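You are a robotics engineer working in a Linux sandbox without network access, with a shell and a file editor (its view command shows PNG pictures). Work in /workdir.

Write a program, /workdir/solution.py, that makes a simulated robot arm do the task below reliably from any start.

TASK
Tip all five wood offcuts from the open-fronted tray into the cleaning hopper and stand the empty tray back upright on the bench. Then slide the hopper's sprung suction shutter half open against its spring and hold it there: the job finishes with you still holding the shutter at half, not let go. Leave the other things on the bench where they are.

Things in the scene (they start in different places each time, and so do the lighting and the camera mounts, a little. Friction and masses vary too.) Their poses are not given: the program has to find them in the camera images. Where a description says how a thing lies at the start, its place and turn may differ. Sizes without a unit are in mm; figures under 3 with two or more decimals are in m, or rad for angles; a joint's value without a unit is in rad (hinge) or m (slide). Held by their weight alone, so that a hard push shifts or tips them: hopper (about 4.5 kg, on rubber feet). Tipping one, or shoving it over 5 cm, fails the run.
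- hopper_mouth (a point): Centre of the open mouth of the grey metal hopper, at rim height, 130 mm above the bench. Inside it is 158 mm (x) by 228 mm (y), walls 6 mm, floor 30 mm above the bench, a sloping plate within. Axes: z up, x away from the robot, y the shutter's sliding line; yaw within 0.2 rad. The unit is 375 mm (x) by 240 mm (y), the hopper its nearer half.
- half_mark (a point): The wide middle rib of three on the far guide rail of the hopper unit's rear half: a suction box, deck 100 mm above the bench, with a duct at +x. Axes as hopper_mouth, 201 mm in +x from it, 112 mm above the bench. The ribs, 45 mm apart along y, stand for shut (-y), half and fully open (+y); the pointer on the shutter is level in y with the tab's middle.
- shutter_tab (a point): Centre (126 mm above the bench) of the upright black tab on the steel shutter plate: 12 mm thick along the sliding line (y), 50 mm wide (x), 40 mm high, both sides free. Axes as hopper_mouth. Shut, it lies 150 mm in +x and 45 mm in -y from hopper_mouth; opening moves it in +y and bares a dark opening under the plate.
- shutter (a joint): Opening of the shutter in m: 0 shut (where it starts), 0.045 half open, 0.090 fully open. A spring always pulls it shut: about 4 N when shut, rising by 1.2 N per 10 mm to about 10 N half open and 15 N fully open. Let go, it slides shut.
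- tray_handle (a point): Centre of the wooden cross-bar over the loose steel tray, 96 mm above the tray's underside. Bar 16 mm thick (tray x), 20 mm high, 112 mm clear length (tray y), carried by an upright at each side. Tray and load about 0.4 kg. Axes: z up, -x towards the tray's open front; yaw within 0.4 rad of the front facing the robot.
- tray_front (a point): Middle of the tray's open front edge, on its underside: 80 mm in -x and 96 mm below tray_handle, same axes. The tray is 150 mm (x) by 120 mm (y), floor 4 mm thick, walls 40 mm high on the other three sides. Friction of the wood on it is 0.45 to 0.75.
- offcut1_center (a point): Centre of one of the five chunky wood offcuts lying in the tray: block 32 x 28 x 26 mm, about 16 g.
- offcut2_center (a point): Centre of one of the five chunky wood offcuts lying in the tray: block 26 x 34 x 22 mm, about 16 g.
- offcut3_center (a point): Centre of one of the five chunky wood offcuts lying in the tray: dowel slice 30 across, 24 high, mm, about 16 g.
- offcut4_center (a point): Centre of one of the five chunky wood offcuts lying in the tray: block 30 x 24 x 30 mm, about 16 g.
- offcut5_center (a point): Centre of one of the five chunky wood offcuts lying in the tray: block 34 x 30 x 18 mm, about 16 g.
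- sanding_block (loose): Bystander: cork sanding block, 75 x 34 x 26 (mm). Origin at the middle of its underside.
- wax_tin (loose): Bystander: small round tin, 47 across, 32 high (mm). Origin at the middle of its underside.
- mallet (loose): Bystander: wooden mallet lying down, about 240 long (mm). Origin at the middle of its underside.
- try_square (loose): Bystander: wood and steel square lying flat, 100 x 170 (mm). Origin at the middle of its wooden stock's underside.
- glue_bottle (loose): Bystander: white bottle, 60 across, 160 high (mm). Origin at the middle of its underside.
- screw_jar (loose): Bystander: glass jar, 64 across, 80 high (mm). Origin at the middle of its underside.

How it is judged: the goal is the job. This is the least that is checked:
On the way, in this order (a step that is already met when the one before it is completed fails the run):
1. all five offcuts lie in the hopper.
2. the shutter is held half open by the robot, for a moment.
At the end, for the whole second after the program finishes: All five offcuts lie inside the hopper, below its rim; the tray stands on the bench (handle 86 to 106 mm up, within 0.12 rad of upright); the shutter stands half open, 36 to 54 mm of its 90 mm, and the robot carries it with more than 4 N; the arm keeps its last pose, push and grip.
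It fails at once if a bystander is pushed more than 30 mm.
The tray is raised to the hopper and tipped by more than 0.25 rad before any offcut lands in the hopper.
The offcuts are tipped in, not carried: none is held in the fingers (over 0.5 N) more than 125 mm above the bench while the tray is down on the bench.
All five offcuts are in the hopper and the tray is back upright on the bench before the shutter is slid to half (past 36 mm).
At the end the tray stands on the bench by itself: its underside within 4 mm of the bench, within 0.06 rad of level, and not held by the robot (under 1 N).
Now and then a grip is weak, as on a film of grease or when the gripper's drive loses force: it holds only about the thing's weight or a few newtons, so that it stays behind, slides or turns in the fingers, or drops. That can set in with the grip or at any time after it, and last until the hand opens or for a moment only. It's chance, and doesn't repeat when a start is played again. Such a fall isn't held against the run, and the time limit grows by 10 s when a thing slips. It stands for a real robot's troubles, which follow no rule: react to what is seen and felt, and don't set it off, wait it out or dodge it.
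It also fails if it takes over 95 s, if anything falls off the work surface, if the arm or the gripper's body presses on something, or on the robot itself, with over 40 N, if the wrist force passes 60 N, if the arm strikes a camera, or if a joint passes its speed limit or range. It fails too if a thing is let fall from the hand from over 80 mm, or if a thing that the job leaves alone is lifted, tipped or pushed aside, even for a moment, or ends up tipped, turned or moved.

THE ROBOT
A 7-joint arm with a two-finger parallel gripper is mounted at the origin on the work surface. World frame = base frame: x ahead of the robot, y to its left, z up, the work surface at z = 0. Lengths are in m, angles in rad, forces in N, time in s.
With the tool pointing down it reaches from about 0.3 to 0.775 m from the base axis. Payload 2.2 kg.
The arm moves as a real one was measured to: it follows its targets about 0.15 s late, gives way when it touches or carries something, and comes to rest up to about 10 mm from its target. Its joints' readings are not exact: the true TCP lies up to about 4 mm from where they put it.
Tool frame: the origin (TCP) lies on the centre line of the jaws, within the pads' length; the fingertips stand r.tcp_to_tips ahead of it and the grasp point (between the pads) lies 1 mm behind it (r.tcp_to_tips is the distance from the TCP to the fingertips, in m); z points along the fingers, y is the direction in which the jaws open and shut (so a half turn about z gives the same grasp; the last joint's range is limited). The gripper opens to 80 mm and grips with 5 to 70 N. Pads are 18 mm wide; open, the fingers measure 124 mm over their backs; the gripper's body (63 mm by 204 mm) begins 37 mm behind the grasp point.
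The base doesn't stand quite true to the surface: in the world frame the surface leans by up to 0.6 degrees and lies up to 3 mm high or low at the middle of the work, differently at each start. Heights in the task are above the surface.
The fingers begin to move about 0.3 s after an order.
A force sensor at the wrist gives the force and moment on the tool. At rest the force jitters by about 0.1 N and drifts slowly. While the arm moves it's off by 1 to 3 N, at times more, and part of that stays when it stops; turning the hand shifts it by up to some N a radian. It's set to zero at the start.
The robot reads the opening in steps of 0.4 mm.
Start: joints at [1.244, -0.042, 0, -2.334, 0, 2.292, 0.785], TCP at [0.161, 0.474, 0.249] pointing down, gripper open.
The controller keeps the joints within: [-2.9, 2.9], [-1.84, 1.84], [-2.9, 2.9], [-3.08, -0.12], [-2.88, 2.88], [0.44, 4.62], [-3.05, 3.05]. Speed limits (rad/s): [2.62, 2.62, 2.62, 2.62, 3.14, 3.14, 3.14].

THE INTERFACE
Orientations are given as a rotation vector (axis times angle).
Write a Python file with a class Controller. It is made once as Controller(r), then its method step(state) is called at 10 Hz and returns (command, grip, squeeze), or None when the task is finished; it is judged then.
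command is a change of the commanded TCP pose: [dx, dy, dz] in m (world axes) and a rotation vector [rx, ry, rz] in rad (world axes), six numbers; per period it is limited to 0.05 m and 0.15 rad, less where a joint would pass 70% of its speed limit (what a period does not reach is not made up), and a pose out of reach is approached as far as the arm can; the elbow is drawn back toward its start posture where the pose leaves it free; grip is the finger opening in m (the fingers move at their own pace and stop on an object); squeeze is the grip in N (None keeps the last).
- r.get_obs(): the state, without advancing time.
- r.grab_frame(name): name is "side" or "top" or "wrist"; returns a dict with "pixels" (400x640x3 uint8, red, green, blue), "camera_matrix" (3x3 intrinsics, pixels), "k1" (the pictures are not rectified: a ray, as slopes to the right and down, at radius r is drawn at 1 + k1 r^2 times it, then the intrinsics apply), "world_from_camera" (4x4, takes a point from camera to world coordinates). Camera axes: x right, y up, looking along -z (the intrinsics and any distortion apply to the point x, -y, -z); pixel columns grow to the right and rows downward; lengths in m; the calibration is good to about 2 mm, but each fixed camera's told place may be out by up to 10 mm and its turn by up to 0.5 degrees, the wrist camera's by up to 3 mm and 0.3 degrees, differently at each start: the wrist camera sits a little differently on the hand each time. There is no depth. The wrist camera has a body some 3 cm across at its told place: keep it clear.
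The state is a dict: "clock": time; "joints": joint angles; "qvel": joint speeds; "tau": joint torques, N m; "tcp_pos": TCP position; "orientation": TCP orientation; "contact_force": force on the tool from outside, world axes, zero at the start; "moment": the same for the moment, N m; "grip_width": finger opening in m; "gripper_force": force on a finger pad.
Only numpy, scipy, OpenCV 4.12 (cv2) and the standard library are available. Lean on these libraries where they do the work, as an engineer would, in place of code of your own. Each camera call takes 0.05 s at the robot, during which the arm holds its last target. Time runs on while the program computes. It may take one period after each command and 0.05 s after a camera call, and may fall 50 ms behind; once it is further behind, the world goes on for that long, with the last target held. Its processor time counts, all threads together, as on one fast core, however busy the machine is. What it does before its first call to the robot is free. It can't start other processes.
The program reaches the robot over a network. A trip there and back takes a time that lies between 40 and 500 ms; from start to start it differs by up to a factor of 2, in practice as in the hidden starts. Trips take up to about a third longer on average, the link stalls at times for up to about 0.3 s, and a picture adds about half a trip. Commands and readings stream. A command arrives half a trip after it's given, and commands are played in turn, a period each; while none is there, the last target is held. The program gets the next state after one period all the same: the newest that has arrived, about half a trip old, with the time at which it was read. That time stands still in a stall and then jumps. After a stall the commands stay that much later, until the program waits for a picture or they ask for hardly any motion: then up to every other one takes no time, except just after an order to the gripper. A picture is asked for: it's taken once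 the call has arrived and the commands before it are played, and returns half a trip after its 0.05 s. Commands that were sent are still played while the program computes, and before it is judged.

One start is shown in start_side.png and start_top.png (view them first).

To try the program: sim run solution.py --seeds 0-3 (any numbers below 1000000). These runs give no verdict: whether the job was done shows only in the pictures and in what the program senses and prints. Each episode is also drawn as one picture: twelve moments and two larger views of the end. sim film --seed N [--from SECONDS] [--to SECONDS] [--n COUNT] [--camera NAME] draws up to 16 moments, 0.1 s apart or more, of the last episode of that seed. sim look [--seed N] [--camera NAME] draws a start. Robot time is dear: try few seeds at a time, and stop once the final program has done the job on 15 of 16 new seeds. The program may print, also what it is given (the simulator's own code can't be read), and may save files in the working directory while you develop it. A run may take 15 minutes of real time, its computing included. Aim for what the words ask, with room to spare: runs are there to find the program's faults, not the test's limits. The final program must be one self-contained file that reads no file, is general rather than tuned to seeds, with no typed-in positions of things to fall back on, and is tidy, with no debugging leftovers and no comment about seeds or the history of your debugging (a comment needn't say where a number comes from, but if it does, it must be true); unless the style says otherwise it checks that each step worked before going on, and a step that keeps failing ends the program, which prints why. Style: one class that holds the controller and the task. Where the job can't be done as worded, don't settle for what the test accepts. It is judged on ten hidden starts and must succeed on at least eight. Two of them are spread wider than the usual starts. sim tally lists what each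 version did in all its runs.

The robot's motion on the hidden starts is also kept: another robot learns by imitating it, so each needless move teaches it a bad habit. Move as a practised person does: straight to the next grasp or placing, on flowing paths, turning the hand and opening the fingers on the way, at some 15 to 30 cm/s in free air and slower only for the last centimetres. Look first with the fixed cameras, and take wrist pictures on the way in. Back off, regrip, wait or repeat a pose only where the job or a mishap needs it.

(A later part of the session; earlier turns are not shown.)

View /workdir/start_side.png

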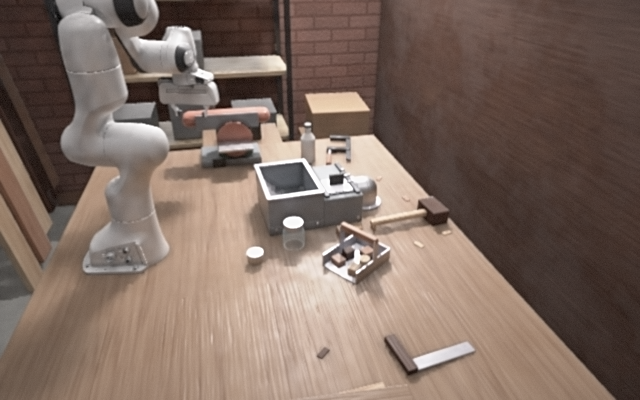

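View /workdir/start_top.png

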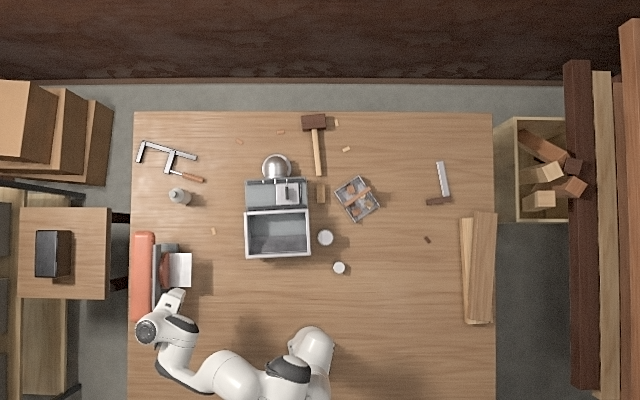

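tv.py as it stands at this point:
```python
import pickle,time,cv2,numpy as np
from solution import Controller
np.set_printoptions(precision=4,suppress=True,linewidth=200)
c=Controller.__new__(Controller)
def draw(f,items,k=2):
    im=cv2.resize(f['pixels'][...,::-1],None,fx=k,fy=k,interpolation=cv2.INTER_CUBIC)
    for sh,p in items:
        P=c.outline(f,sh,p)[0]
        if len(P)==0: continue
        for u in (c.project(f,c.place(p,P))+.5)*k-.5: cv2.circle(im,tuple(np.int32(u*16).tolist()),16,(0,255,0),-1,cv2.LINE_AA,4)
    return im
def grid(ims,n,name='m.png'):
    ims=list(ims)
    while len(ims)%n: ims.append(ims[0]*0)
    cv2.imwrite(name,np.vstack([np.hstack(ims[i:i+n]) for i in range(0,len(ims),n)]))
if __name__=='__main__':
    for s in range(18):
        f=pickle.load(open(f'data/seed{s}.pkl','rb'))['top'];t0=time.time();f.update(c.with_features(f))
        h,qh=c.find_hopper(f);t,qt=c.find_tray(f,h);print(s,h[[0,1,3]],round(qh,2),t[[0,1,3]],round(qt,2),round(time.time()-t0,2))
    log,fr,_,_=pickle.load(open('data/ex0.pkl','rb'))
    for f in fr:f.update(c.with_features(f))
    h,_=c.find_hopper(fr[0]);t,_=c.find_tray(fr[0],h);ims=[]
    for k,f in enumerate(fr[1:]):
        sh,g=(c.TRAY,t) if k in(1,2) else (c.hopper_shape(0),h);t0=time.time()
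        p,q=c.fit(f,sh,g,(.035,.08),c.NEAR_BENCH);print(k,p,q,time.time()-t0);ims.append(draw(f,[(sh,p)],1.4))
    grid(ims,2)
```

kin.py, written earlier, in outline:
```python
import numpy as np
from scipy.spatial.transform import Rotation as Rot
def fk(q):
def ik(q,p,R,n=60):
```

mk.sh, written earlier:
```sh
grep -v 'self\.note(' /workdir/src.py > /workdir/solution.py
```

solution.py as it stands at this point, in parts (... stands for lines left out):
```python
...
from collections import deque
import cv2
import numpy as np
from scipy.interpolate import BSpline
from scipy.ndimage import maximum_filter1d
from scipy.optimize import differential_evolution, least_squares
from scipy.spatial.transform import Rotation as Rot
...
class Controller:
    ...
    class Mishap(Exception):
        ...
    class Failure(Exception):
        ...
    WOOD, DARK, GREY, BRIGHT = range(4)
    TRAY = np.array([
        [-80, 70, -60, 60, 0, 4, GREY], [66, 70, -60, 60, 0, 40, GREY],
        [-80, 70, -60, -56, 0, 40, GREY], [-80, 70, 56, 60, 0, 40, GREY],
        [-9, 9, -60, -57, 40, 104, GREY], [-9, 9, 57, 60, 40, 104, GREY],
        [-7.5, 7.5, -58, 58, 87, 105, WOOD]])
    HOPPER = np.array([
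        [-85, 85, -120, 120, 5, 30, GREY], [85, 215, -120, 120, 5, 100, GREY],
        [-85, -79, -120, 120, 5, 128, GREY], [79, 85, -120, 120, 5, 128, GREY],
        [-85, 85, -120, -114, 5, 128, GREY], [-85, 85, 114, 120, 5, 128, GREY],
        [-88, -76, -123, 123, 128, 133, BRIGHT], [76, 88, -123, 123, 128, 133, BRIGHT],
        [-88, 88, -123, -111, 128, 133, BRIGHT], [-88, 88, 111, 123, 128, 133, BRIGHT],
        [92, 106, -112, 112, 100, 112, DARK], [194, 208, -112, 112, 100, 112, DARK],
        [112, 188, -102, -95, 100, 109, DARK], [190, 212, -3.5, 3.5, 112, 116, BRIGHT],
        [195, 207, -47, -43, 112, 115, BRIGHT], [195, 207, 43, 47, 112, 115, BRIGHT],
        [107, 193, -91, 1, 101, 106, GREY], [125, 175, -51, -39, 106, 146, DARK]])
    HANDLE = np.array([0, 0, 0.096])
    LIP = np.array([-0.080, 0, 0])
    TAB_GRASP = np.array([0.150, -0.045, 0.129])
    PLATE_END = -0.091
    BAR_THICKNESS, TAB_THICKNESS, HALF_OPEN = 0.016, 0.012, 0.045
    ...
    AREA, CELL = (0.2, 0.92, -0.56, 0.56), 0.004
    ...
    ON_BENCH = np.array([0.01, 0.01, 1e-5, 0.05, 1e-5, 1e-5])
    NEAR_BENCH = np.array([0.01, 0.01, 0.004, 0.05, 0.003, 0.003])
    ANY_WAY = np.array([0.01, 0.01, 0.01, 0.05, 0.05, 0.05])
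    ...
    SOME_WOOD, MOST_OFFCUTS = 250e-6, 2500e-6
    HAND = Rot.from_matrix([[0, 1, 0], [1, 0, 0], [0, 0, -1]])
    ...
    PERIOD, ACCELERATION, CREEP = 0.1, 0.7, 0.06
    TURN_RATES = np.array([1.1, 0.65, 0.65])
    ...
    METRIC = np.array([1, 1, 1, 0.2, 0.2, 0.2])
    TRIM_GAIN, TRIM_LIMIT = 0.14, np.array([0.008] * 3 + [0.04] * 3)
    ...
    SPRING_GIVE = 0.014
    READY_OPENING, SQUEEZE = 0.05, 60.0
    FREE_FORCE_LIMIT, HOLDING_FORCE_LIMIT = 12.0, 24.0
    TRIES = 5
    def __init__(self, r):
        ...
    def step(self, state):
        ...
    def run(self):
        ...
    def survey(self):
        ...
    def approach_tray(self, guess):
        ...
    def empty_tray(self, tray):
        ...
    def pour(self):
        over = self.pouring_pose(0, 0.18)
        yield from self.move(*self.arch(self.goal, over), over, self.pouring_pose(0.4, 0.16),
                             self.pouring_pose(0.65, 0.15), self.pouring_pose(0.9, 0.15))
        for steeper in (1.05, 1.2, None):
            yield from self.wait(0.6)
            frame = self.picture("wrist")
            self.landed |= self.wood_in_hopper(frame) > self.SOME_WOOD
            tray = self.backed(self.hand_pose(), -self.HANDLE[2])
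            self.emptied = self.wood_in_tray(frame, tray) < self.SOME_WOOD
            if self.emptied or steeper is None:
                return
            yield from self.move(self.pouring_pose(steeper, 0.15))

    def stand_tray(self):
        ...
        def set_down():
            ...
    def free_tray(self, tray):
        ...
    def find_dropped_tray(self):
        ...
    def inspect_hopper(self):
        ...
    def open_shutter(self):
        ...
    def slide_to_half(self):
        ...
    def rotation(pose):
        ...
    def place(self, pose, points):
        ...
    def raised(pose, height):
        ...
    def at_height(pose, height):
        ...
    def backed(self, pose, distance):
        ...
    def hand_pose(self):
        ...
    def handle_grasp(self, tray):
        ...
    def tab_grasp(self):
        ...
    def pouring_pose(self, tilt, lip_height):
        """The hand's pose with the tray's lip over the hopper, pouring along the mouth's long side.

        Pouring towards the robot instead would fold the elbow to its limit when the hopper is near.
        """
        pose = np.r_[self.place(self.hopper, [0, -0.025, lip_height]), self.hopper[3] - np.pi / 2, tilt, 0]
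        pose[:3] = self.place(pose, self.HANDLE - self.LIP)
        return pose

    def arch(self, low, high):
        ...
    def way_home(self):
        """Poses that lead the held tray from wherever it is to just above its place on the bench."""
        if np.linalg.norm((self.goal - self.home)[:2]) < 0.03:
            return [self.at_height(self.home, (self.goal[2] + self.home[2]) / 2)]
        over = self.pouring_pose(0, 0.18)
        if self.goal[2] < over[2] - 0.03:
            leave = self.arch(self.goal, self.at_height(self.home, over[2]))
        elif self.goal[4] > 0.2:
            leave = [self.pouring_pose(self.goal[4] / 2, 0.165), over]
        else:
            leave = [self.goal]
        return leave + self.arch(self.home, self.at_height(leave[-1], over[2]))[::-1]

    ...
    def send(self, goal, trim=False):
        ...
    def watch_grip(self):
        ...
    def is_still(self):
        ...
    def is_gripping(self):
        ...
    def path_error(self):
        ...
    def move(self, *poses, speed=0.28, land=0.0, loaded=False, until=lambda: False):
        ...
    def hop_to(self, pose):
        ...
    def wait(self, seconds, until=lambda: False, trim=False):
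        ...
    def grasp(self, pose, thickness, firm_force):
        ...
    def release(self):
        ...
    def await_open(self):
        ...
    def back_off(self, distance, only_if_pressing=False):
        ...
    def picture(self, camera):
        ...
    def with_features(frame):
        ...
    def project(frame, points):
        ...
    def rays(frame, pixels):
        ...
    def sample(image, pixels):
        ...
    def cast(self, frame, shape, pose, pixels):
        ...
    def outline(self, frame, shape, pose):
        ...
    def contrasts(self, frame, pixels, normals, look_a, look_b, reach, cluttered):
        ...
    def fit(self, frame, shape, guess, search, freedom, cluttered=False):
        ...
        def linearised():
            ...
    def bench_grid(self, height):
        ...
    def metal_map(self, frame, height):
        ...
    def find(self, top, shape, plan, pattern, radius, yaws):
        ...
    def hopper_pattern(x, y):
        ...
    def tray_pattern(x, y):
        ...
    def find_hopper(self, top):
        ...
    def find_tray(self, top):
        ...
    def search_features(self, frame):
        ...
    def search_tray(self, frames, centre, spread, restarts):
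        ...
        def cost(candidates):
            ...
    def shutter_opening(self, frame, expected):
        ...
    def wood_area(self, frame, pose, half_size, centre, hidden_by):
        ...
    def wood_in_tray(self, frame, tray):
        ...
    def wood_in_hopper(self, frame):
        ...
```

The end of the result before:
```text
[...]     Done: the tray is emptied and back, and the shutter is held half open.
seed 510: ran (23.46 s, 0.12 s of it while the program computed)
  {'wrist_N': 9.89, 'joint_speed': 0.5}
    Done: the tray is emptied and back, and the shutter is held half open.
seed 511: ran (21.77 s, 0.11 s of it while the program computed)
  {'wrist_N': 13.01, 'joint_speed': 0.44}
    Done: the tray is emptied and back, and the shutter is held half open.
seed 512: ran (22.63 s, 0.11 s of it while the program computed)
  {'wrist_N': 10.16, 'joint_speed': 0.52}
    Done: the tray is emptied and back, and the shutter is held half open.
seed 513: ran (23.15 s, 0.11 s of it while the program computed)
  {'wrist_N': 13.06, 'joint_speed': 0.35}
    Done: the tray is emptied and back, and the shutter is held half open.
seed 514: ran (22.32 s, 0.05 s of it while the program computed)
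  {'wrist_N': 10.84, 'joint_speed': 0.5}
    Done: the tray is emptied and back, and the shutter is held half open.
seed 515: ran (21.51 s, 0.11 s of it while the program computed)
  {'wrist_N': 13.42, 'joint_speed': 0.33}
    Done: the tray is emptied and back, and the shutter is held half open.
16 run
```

```bash
cd /workdir; grep drawn final.log | head -3; sim film --seed 500 --camera top --from 14.6 --to 14.6 --n 1; python3 - <<'E'
import re,cv2,numpy as np
P=re.findall(r'picture: (\S+)',open('final.log').read())
ims=[]
for p in P:
    i=cv2.imread(p);ims.append(np.hstack([i[800:1000,150:450],cv2.resize(i[800:1010,720:1080],(343,200))]))
cv2.imwrite('m.png',np.vstack([np.hstack(ims[i:i+3]+[ims[0]*0]*(3-len(ims[i:i+3]))) for i in range(0,16,3)]))
E
ls -t pics | head -1 | xargs -I{} python3 -c "import cv2;print(cv2.imread('pics/{}').shape)"
```

View /workdir/m.png

```text
seed 500 drawn, picture: /workdir/pics/film_121_500.png
seed 501 drawn, picture: /workdir/pics/film_121_501.png
seed 502 drawn, picture: /workdir/pics/film_121_502.png
picture: /workdir/pics/part_0_500.png
(450, 1200, 3)
```

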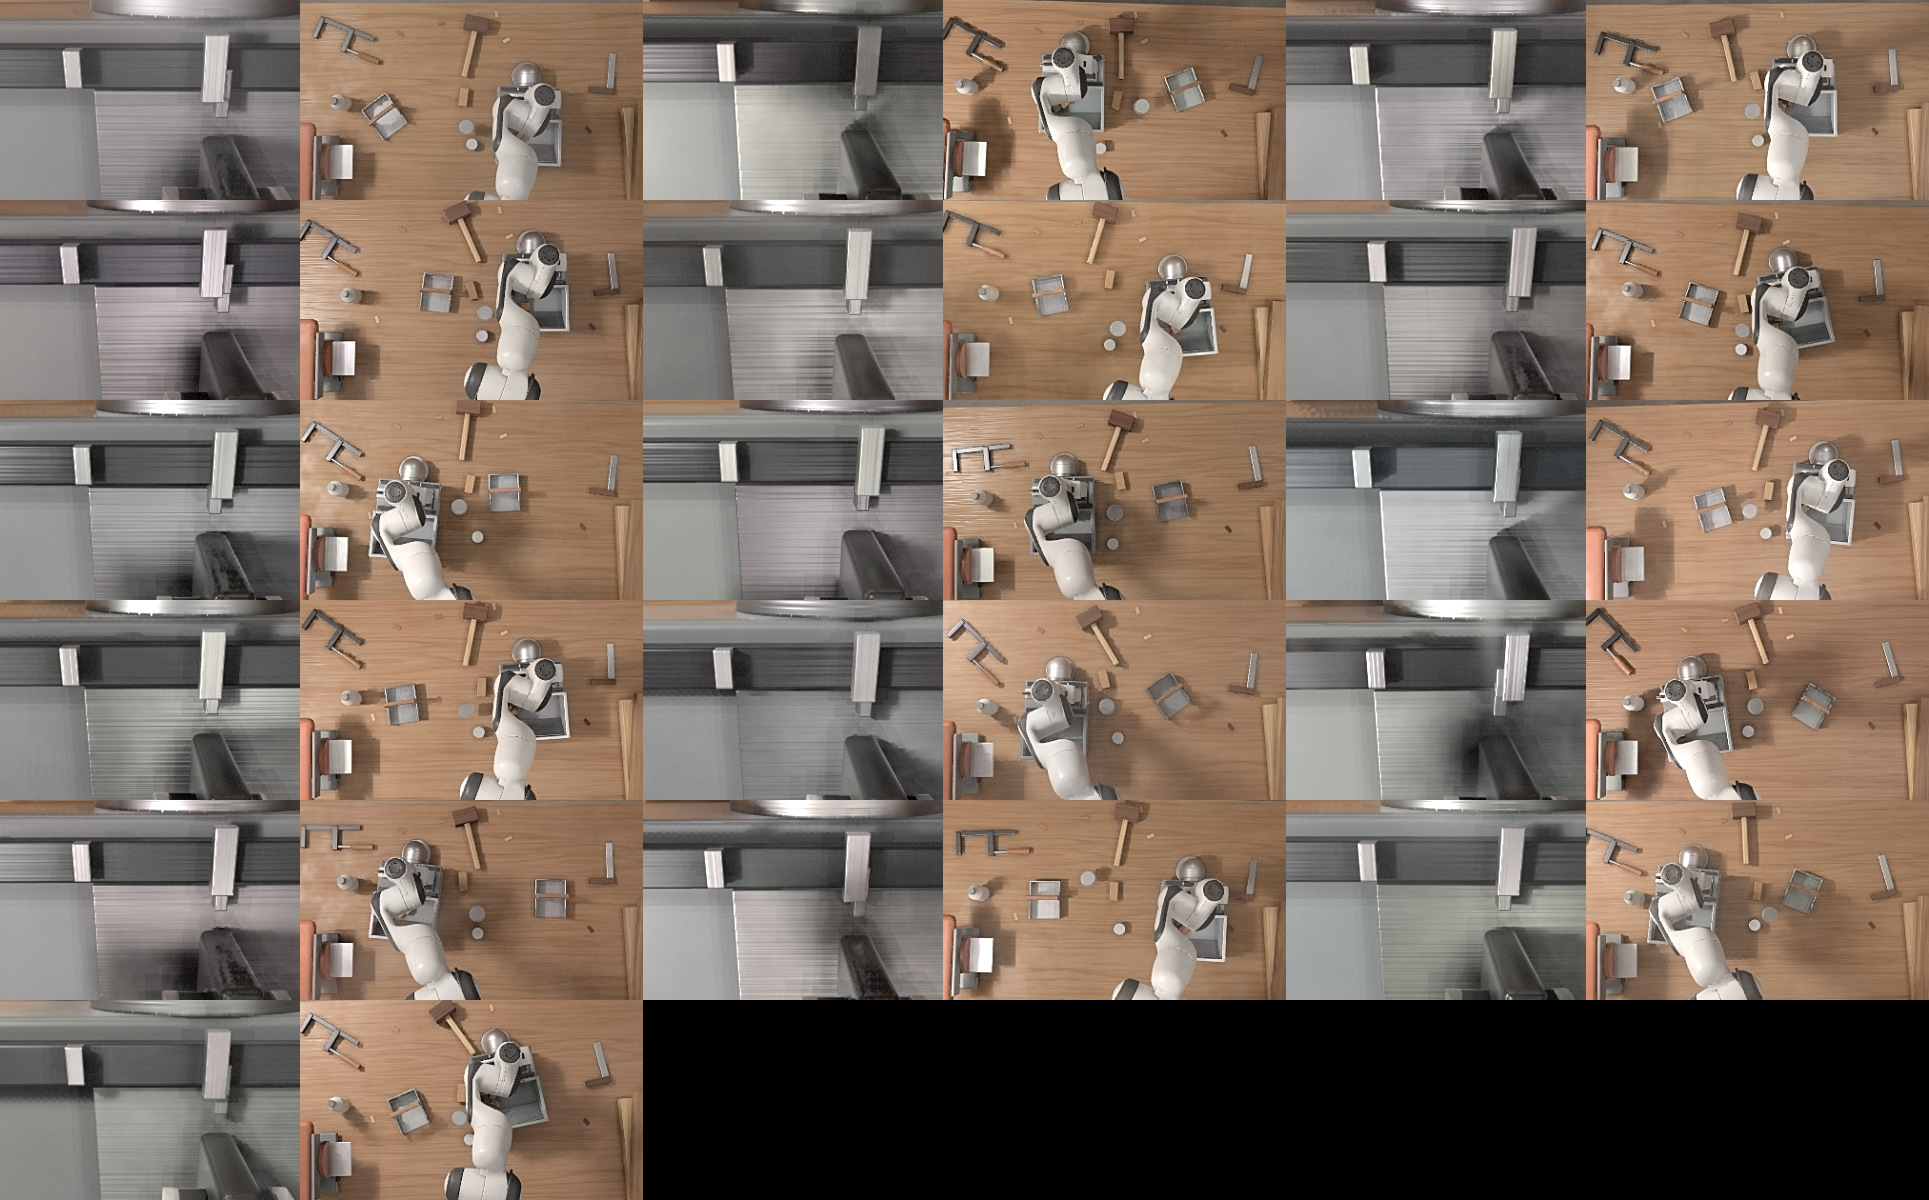

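```bash
cd /workdir; python3 - <<'E'
import re,cv2,numpy as np,subprocess
T=dict(re.findall(r'seed (\d+): ran \(([\d.]+)',open('final.log').read()))
ims=[]
for s,t in T.items():
    o=subprocess.run(f'sim film --seed {s} --camera top --from 0 --to {float(t)-8:.1f} --n 2',shell=True,capture_output=True,text=True).stdout
    i=cv2.imread(o.split()[-1]);h=i.shape[0];a,b=i[:,:600],i[:,600:]
    sl=(slice(140,325),slice(130,480))
    d=cv2.absdiff(cv2.GaussianBlur(a,(0,0),.8),cv2.GaussianBlur(b,(0,0),.8))
    ims.append(np.hstack([cv2.resize(b[sl],None,fx=1.8,fy=1.8,interpolation=cv2.INTER_CUBIC),cv2.resize(cv2.convertScaleAbs(d[sl],alpha=5),(350,333))]))
print(i.shape)
for k in (0,1): cv2.imwrite(f'v{k}.png',np.vstack([np.hstack(ims[i:i+2]) for i in range(8*k,8*k+8,2)]))
E
sim tally | tail -8
```

View /workdir/v0.png

View /workdir/v1.png

```text
(450, 1200, 3)
version 29, dev_107.py: 1 runs, on seeds 107; peak wrist force 7 N, highest fall 126 mm, largest shift of a thing to be left alone 0 mm
version 30, dev_102.py: 1 runs, on seeds 102; peak wrist force 12 N, highest fall 139 mm, largest shift of a thing to be left alone 2 mm
version 31, dev_115.py: 1 runs, on seeds 115; peak wrist force 14 N, highest fall 64 mm, largest shift of a thing to be left alone 0 mm
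version 32, dev_116.py: 1 runs, on seeds 116; peak wrist force 10 N, highest fall 77 mm, largest shift of a thing to be left alone 0 mm
version 33, dev_117.py: 1 runs, on seeds 117; peak wrist force 13 N, highest fall 70 mm, largest shift of a thing to be left alone 0 mm
version 34, dev_104.py: 1 runs, on seeds 104; peak wrist force 15 N, highest fall 87 mm, largest shift of a thing to be left alone 0 mm
version 35, dev_118.py: 1 runs, on seeds 118; peak wrist force 14 N, highest fall 83 mm, largest shift of a thing to be left alone 0 mm
version 36, solution.py as it stands: 16 runs, on seeds 500-515; peak wrist force 14 N, highest fall 85 mm, largest shift of a thing to be left alone 0 mm
```

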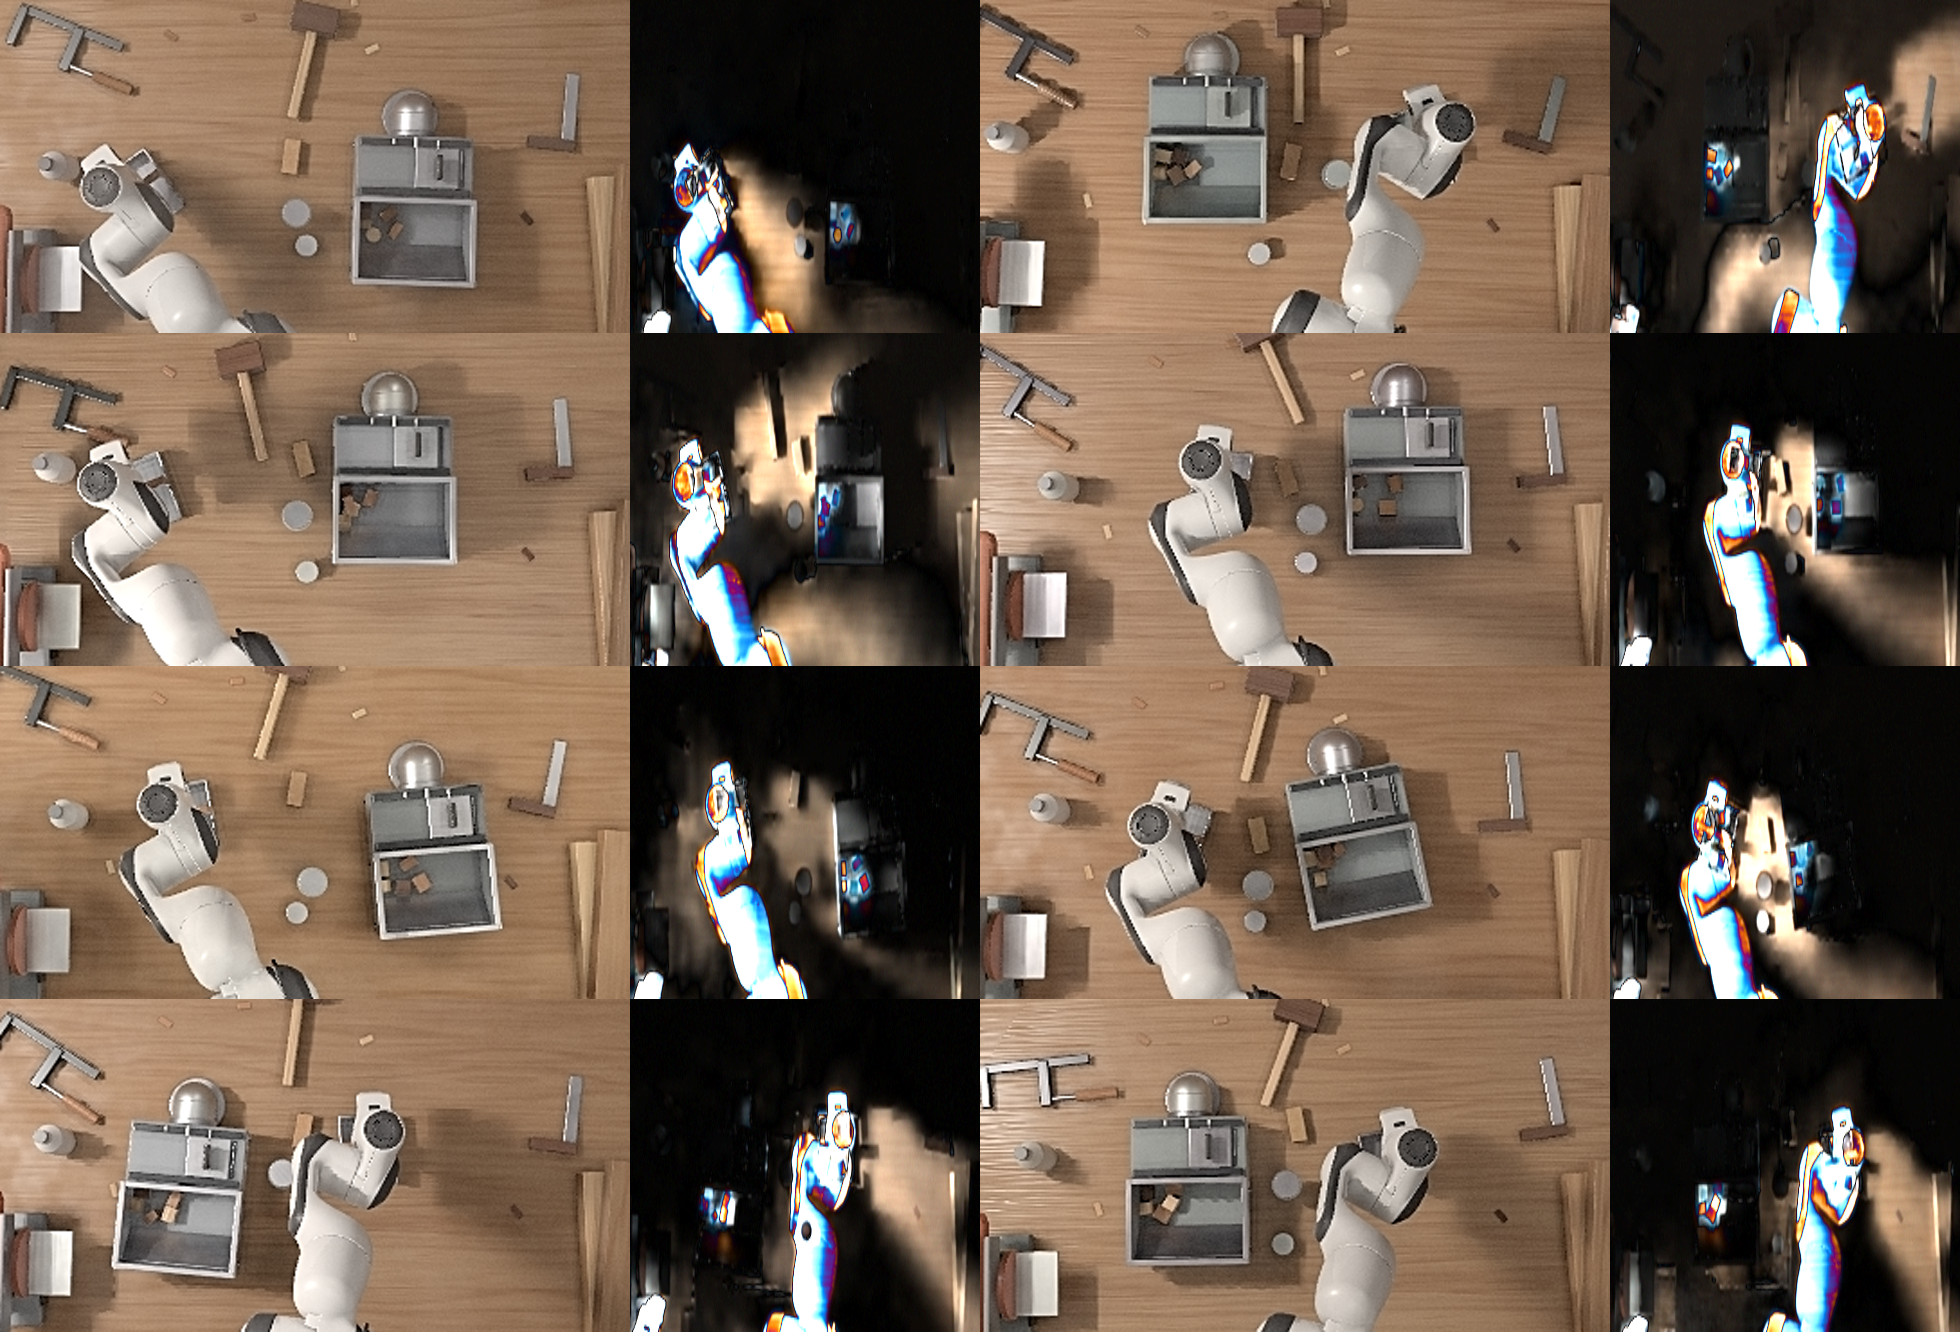

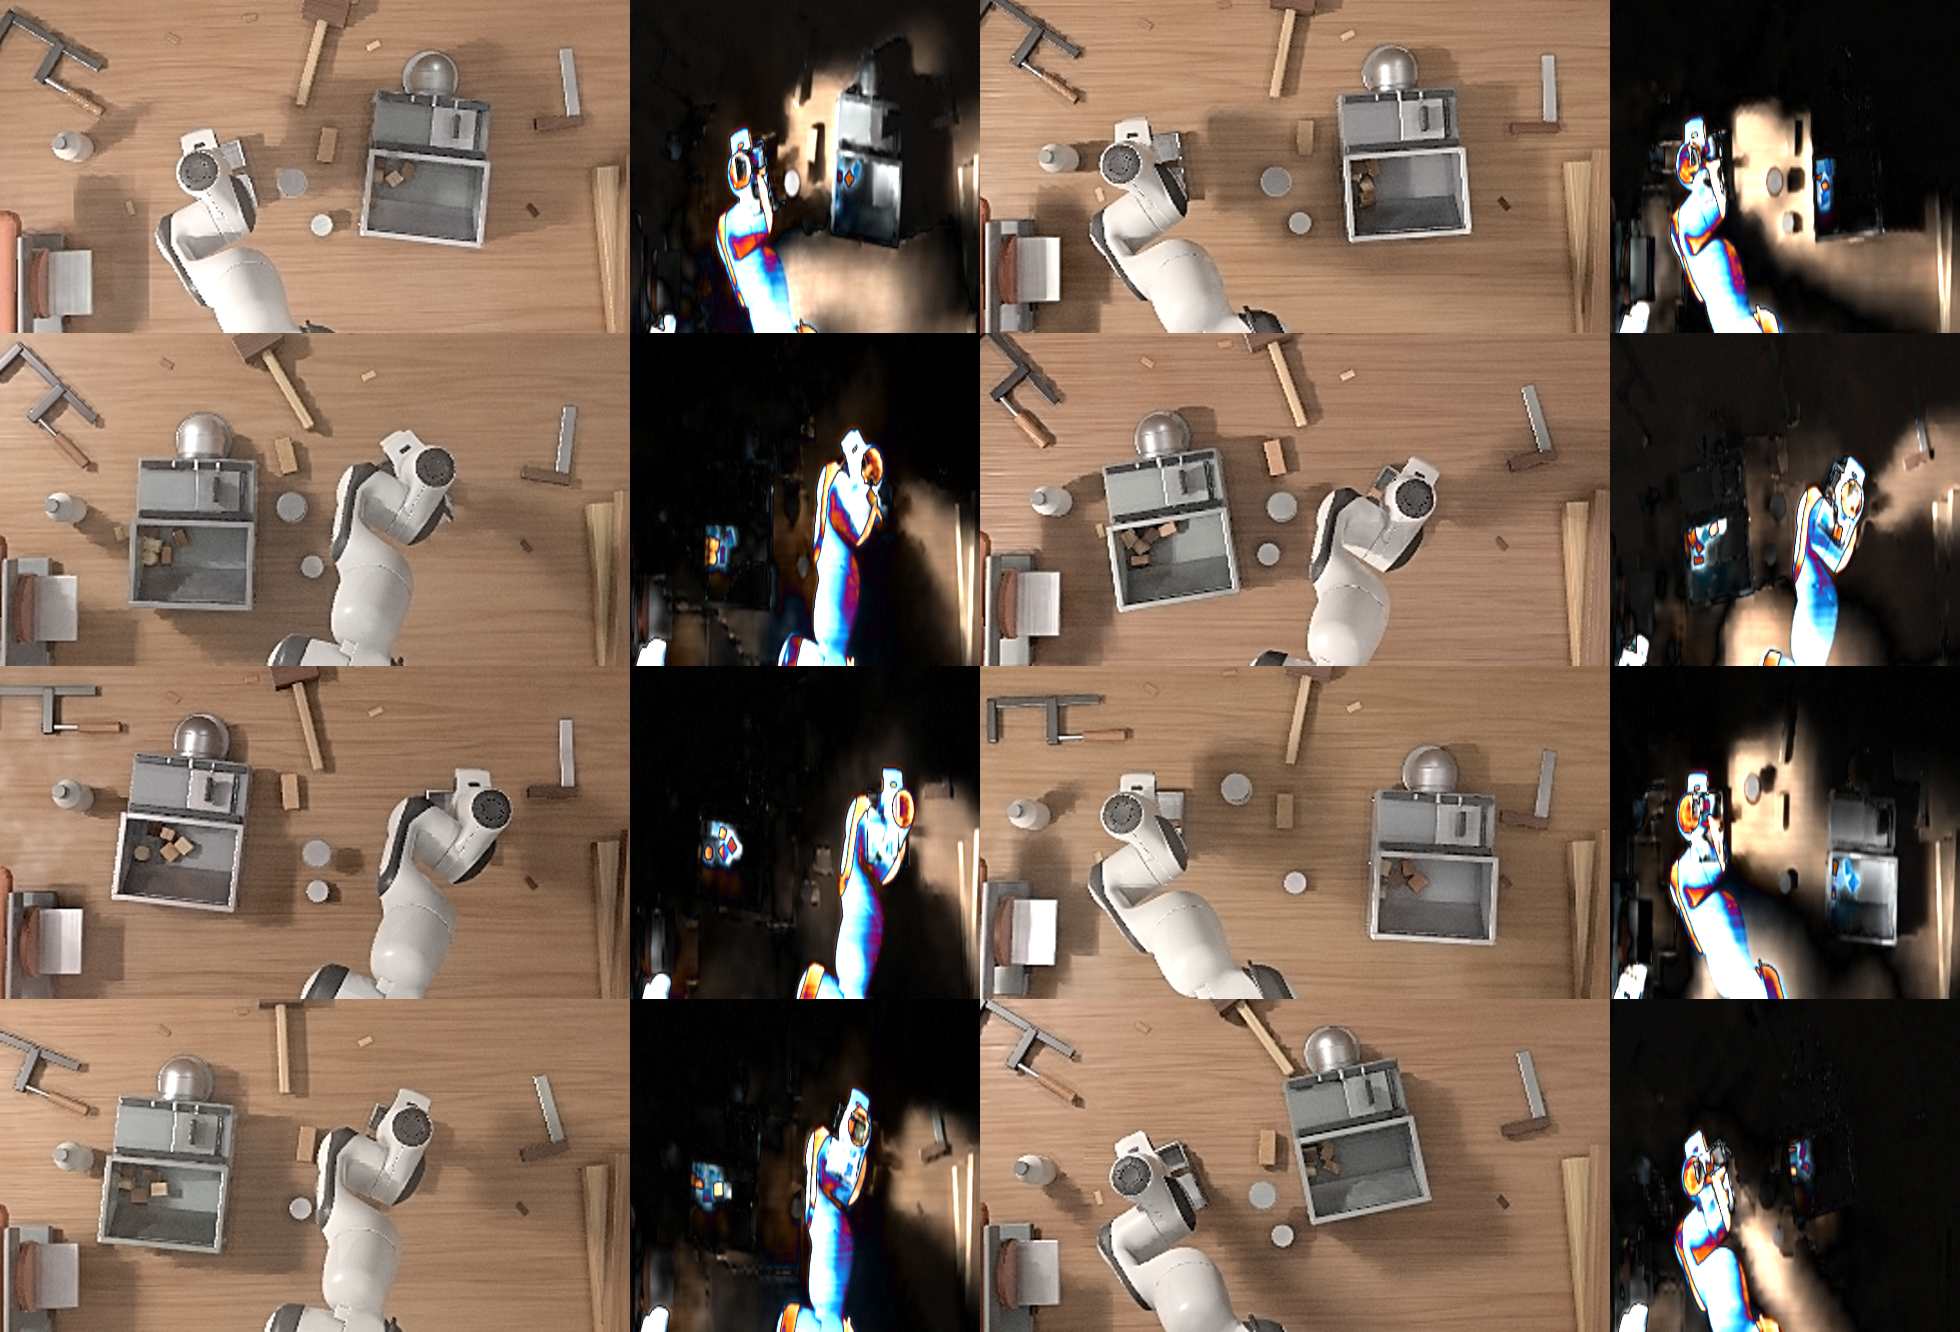

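```bash
cd /workdir; sim tally | cut -c1-190; cat > lip.py <<'E'
from tv import *
import sys
for s in sys.argv[1:]:
    log,fr,notes=pickle.load(open(f'data/run{s}.pkl','rb'));H=[n[2][1] for n in notes if n[2][0]=='hopper'][0];H[4:]=0
    out=[]
    for th in (.3,.45,.6,.8):
        h=next(l[3] for l in log if l[3][4]>th)
        P=c.rotation(H).inv().apply(c.place(h,np.array([[-.08,-.06,-.093],[-.08,.06,-.093]]))-H[:3])*1000
        out.append('%.2f x%4.0f y%4.0f z%4.0f'%(h[4],*P.mean(0)))
    print(s,' | '.join(out))
E
python3 lip.py 21 22 23 24 26 27 28 29 30 31 32 33 35 36 115 116 117
```

```text
versions 1-24: 94 runs
version 25, dev_113.py: 1 runs, on seeds 113; peak wrist force 10 N, highest fall 71 mm, largest shift of a thing to be left alone 0 mm
version 26, dev_114.py: 1 runs, on seeds 114; peak wrist force 13 N, highest fall 70 mm, largest shift of a thing to be left alone 0 mm
version 27, dev_103.py: 1 runs, on seeds 103; peak wrist force 7 N, highest fall 63 mm, largest shift of a thing to be left alone 18 mm
version 28, dev_104.py: 1 runs, on seeds 104; peak wrist force 5 N, highest fall 83 mm, largest shift of a thing to be left alone 0 mm
version 29, dev_107.py: 1 runs, on seeds 107; peak wrist force 7 N, highest fall 126 mm, largest shift of a thing to be left alone 0 mm
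version 30, dev_102.py: 1 runs, on seeds 102; peak wrist force 12 N, highest fall 139 mm, largest shift of a thing to be left alone 2 mm
version 31, dev_115.py: 1 runs, on seeds 115; peak wrist force 14 N, highest fall 64 mm, largest shift of a thing to be left alone 0 mm
version 32, dev_116.py: 1 runs, on seeds 116; peak wrist force 10 N, highest fall 77 mm, largest shift of a thing to be left alone 0 mm
version 33, dev_117.py: 1 runs, on seeds 117; peak wrist force 13 N, highest fall 70 mm, largest shift of a thing to be left alone 0 mm
version 34, dev_104.py: 1 runs, on seeds 104; peak wrist force 15 N, highest fall 87 mm, largest shift of a thing to be left alone 0 mm
version 35, dev_118.py: 1 runs, on seeds 118; peak wrist force 14 N, highest fall 83 mm, largest shift of a thing to be left alone 0 mm
version 36, solution.py as it stands: 16 runs, on seeds 500-515; peak wrist force 14 N, highest fall 85 mm, largest shift of a thing to be left alone 0 mm
21 0.34 x -13 y -17 z 162 | 0.60 x -15 y -14 z 151 | 0.64 x -13 y -14 z 148 | 0.83 x -12 y -15 z 145
22 0.31 x  -1 y  -9 z 153 | 0.51 x  -3 y -10 z 147 | 0.62 x   1 y  -6 z 140 | 0.82 x   1 y  -5 z 137
23 0.33 x  -4 y -15 z 160 | 0.46 x  -4 y -14 z 153 | 0.63 x  -4 y -14 z 147 | 0.83 x  -2 y -13 z 142
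24 0.33 x  -2 y -16 z 160 | 0.46 x  -4 y -15 z 156 | 0.65 x  -3 y -12 z 149 | 0.80 x   1 y  -9 z 144
26 0.31 x  -6 y -25 z 164 | 0.49 x  -7 y -24 z 154 | 0.62 x  -7 y -23 z 149 | 0.83 x  -5 y -23 z 144
27 0.40 x   0 y  -8 z 155 | 0.46 x   1 y  -8 z 152 | 0.64 x   4 y  -4 z 144 | 0.80 x   0 y  -2 z 146
28 0.36 x -15 y -23 z 158 | 0.49 x -16 y -22 z 151 | 0.61 x -16 y -22 z 147 | 0.82 x -15 y -20 z 142
29 0.34 x  -8 y -24 z 164 | 0.48 x -10 y -22 z 158 | 0.66 x  -9 y -22 z 153 | 0.81 x  -8 y -19 z 149
30 0.36 x -11 y -22 z 162 | 0.48 x -12 y -20 z 156 | 0.61 x -12 y -20 z 151 | 0.82 x -10 y -19 z 146
31 0.35 x   0 y -10 z 158 | 0.47 x  -2 y -10 z 154 | 0.66 x   3 y  -6 z 145 | 0.81 x   2 y  -5 z 142
32 0.39 x  -1 y -17 z 152 | 0.46 x  -2 y -17 z 150 | 0.64 x   2 y -13 z 141 | 0.83 x   2 y -12 z 138
33 0.30 x  -4 y -10 z 152 | 0.50 x  -6 y -11 z 145 | 0.62 x  -2 y  -7 z 139 | 0.82 x  -3 y  -6 z 137
35 0.34 x   4 y -22 z 154 | 0.48 x   1 y -21 z 151 | 0.61 x   2 y -18 z 145 | 0.82 x   8 y -13 z 139
36 0.34 x -10 y -12 z 162 | 0.47 x -11 y -10 z 155 | 0.64 x -11 y -10 z 148 | 0.80 x -10 y  -9 z 145
115 0.33 x  -0 y  -8 z 154 | 0.53 x  -2 y  -8 z 147 | 0.64 x   2 y  -4 z 140 | 0.80 x   1 y  -3 z 138
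116 0.33 x  -7 y -17 z 156 | 0.46 x -11 y -16 z 151 | 0.63 x -12 y -17 z 144 | 0.80 x -11 y -16 z 141
117 0.35 x  -6 y -16 z 157 | 0.48 x  -8 y -14 z 152 | 0.60 x  -8 y -13 z 148 | 0.81 x  -5 y -13 z 141
```

```bash
cd /workdir; python3 - <<'E'
s=open('src.py').read()
def R(a,b):
    global s
    assert a in s,a
    s=s.replace(a,b)
R("self.pouring_pose(0.4, 0.16)","self.pouring_pose(0.4, 0.146)")
R("self.pouring_pose(0.65, 0.15), self.pouring_pose(0.9, 0.15)","self.pouring_pose(0.65, 0.136), self.pouring_pose(0.9, 0.138)")
R("self.pouring_pose(steeper, 0.15)","self.pouring_pose(steeper, 0.14)")
R("[0, -0.025, lip_height]","[0.005, -0.025, lip_height]")
R("self.goal[2] < over[2] - 0.03","self.goal[2] < over[2] - 0.05")
open('src.py','w').write(s)
from kin import trayR
import numpy as np
for t,z in((.4,.146),(.9,.138),(1.05,.14),(1.2,.14)): print(t,z+(trayR(0,t)@[.08,0,.096])[2],'limit',.276-.05)
E
sh mk.sh; awk 'length>120' solution.py; sim run solution.py --seeds 600-615 | tee final.log | grep -v -e printed -e drawn | sed 's/peaks.*{/{/' | paste - - - | cut -c1-150; sim tally | tail -1
python3 - <<'E'
import re,cv2,numpy as np,subprocess
L=open('final.log').read()
T=dict(re.findall(r'seed (\d+): ran \(([\d.]+)',L));P=re.findall(r'picture: (\S+)',L)
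ims=[]
for (s,t),p in zip(T.items(),P):
    o=subprocess.run(f'sim film --seed {s} --camera top --from 0 --to {float(t)-8:.1f} --n 2',shell=True,capture_output=True,text=True).stdout
    b=cv2.imread(o.split()[-1])[140:325,730:1080];i=cv2.imread(p)
    ims.append(np.hstack([cv2.resize(b,(473,250),interpolation=cv2.INTER_CUBIC),cv2.resize(i[800:1010,720:1080],(400,250)),i[780:1030,300:420]]))
for k in (0,1): cv2.imwrite(f'v{k}.png',np.vstack([np.hstack(ims[i:i+2]) for i in range(8*k,8*k+8,2)]))
E
```

View /workdir/v0.png

View /workdir/v1.png

```text
0.4 0.265575322808969 limit 0.22600000000000003
0.9 0.26034070972418244 limit 0.22600000000000003
1.05 0.25716067864512715 limit 0.22600000000000003
1.2 0.2493494713071388 limit 0.22600000000000003
seed 600: ran (21.4 s, 0.38 s of it while the program computed)	  {'wrist_N': 10.51, 'joint_speed': 0.5}	    Done: the tray is emptied and back, and t
seed 601: ran (22.87 s, 0.52 s of it while the program computed)	  {'wrist_N': 9.89, 'joint_speed': 0.54}	    Done: the tray is emptied and back, and 
seed 602: ran (23.18 s, 0.68 s of it while the program computed)	  {'wrist_N': 14.54, 'joint_speed': 0.36}	    Done: the tray is emptied and back, and
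seed 603: ran (22.21 s, 0.41 s of it while the program computed)	  {'wrist_N': 14.63, 'joint_speed': 0.3}	    Done: the tray is emptied and back, and 
seed 604: ran (22.4 s, 0.08 s of it while the program computed)	  {'wrist_N': 11.83, 'joint_speed': 0.5}	    Done: the tray is emptied and back, and t
seed 605: ran (23.27 s, 0.17 s of it while the program computed)	  {'wrist_N': 12.78, 'joint_speed': 0.39}	    Done: the tray is emptied and back, and
seed 606: ran (22.42 s, 0.07 s of it while the program computed)	  {'wrist_N': 12.77, 'joint_speed': 0.32}	    Done: the tray is emptied and back, and
seed 607: ran (23.02 s, 0.21 s of it while the program computed)	  {'wrist_N': 9.91, 'joint_speed': 0.51}	    Done: the tray is emptied and back, and 
seed 608: ran (22.29 s, 0.12 s of it while the program computed)	  {'wrist_N': 12.64, 'joint_speed': 0.34}	    Done: the tray is emptied and back, and
seed 609: ran (24.39 s, 0.1 s of it while the program computed)	  {'wrist_N': 15.1, 'joint_speed': 0.54}	    Done: the tray is emptied and back, and t
seed 610: ran (22.79 s, 0.12 s of it while the program computed)	  {'wrist_N': 11.51, 'joint_speed': 0.53}	    Done: the tray is emptied and back, and
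seed 611: ran (22.51 s, 0.14 s of it while the program computed)	  {'wrist_N': 10.14, 'joint_speed': 0.49}	    Done: the tray is emptied and back, and
seed 612: ran (22.78 s)	  {'wrist_N': 13.74, 'joint_speed': 0.33}	    Done: the tray is emptied and back, and the shutter is held half open.
seed 613: ran (22.9 s, 0.07 s of it while the program computed)	  {'wrist_N': 12.85, 'joint_speed': 0.34}	    Done: the tray is emptied and back, and 
seed 614: ran (21.39 s)	  {'wrist_N': 12.72, 'joint_speed': 0.42}	    Done: the tray is emptied and back, and the shutter is held half open.
seed 615: ran (21.45 s, 0.15 s of it while the program computed)	  {'wrist_N': 10.23, 'joint_speed': 0.54}	    Done: the tray is emptied and back, and
16 run		
version 37, solution.py as it stands: 16 runs, on seeds 600-615; peak wrist force 15 N, highest fall 72 mm, largest shift of a thing to be left alone 0 mm
```

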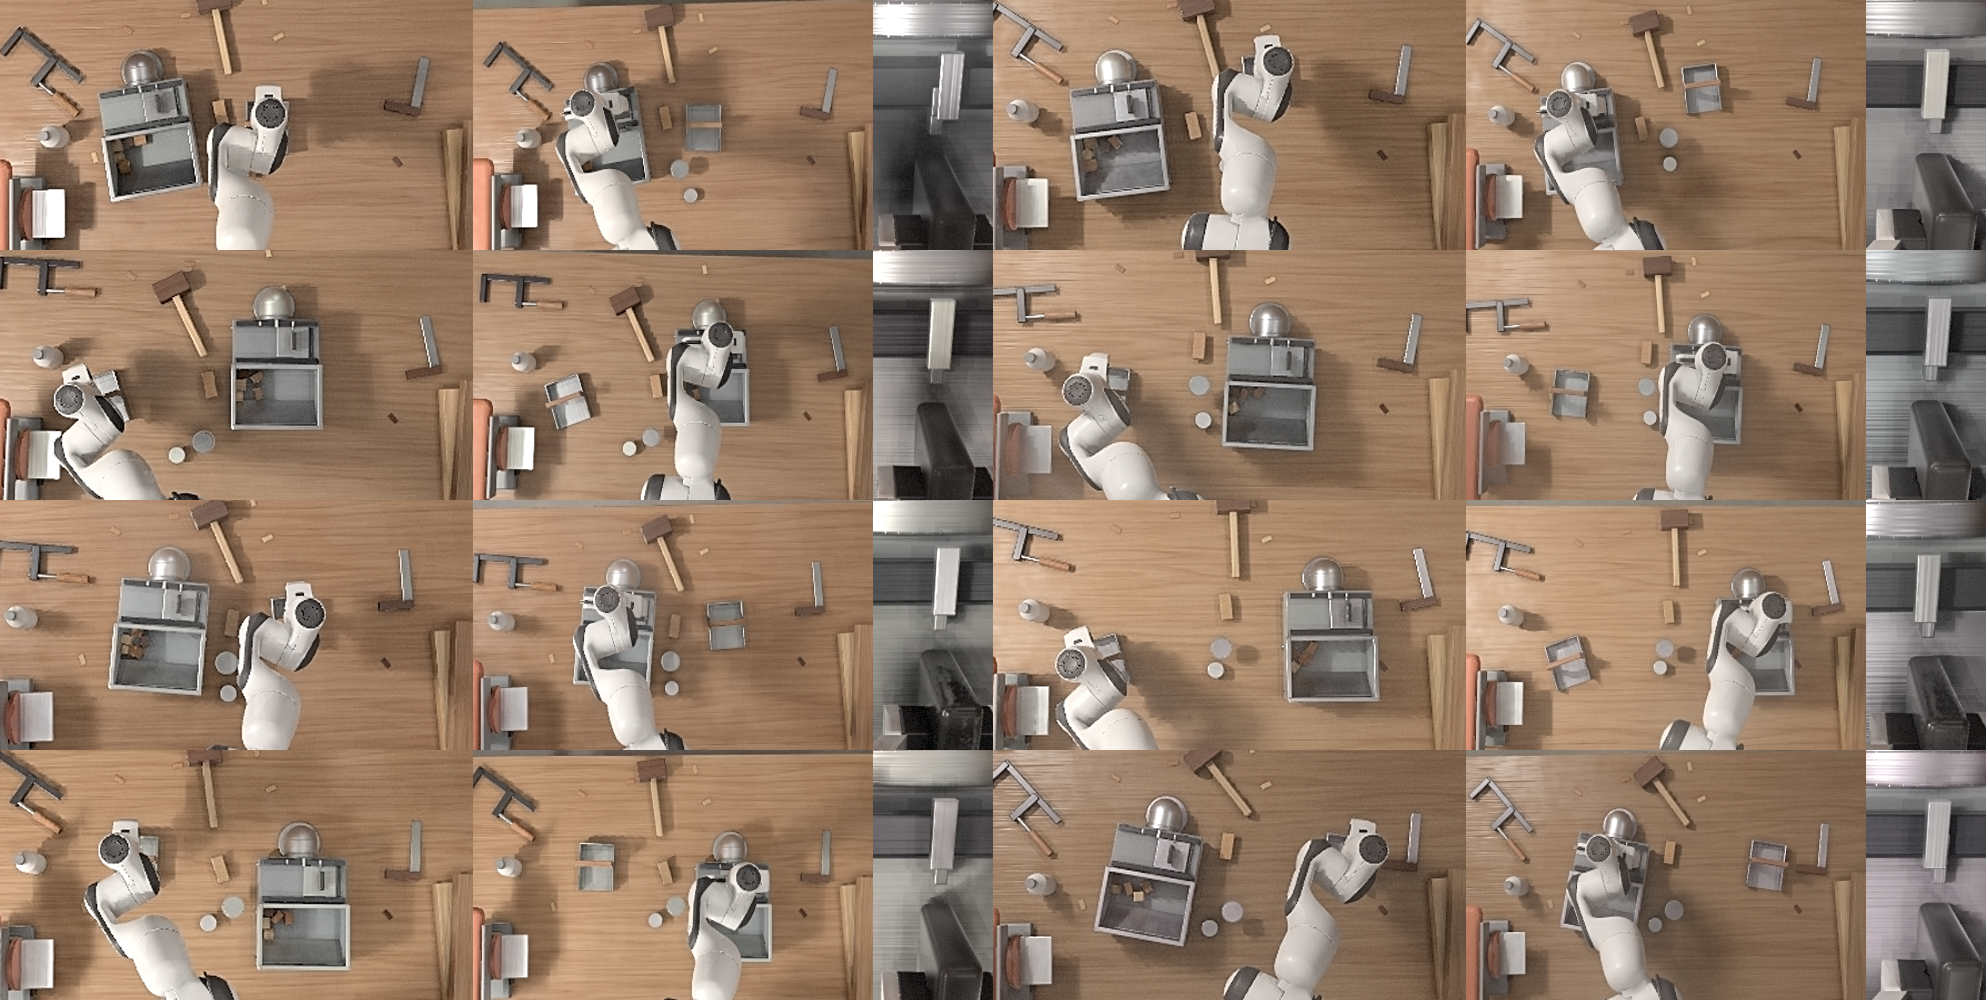

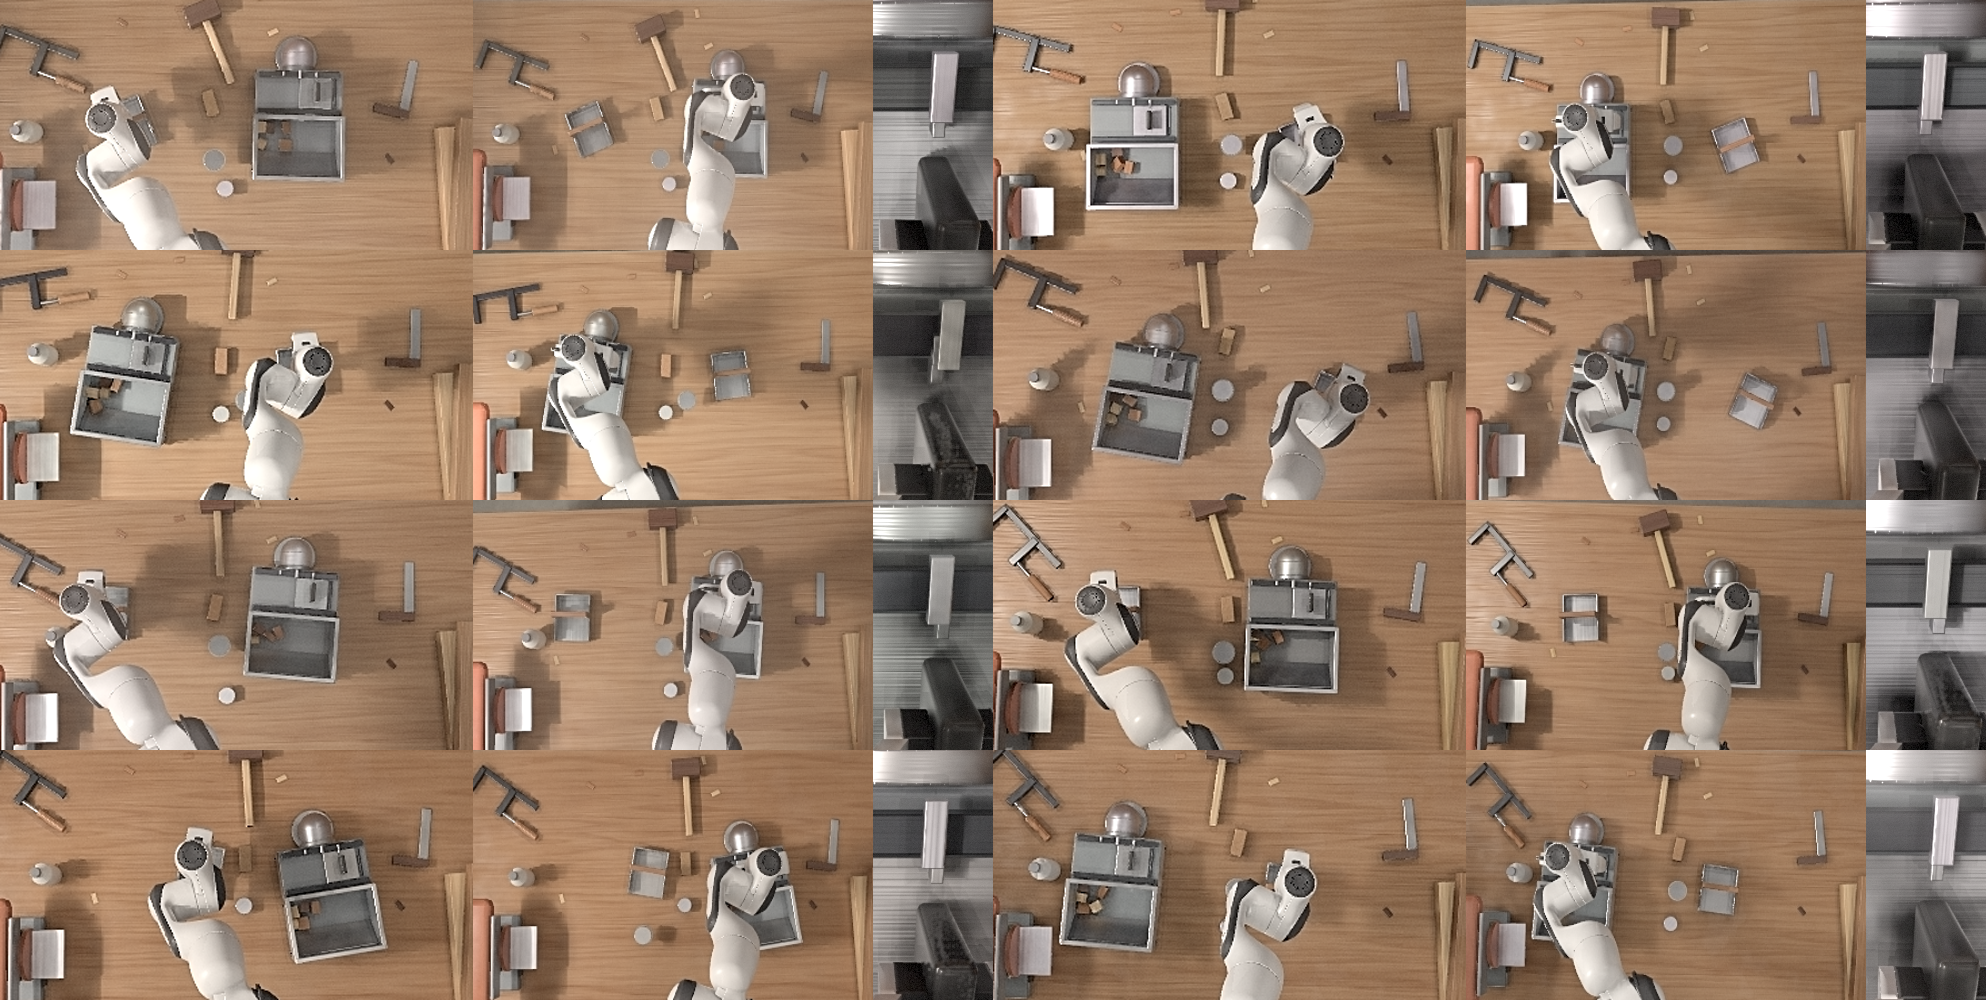

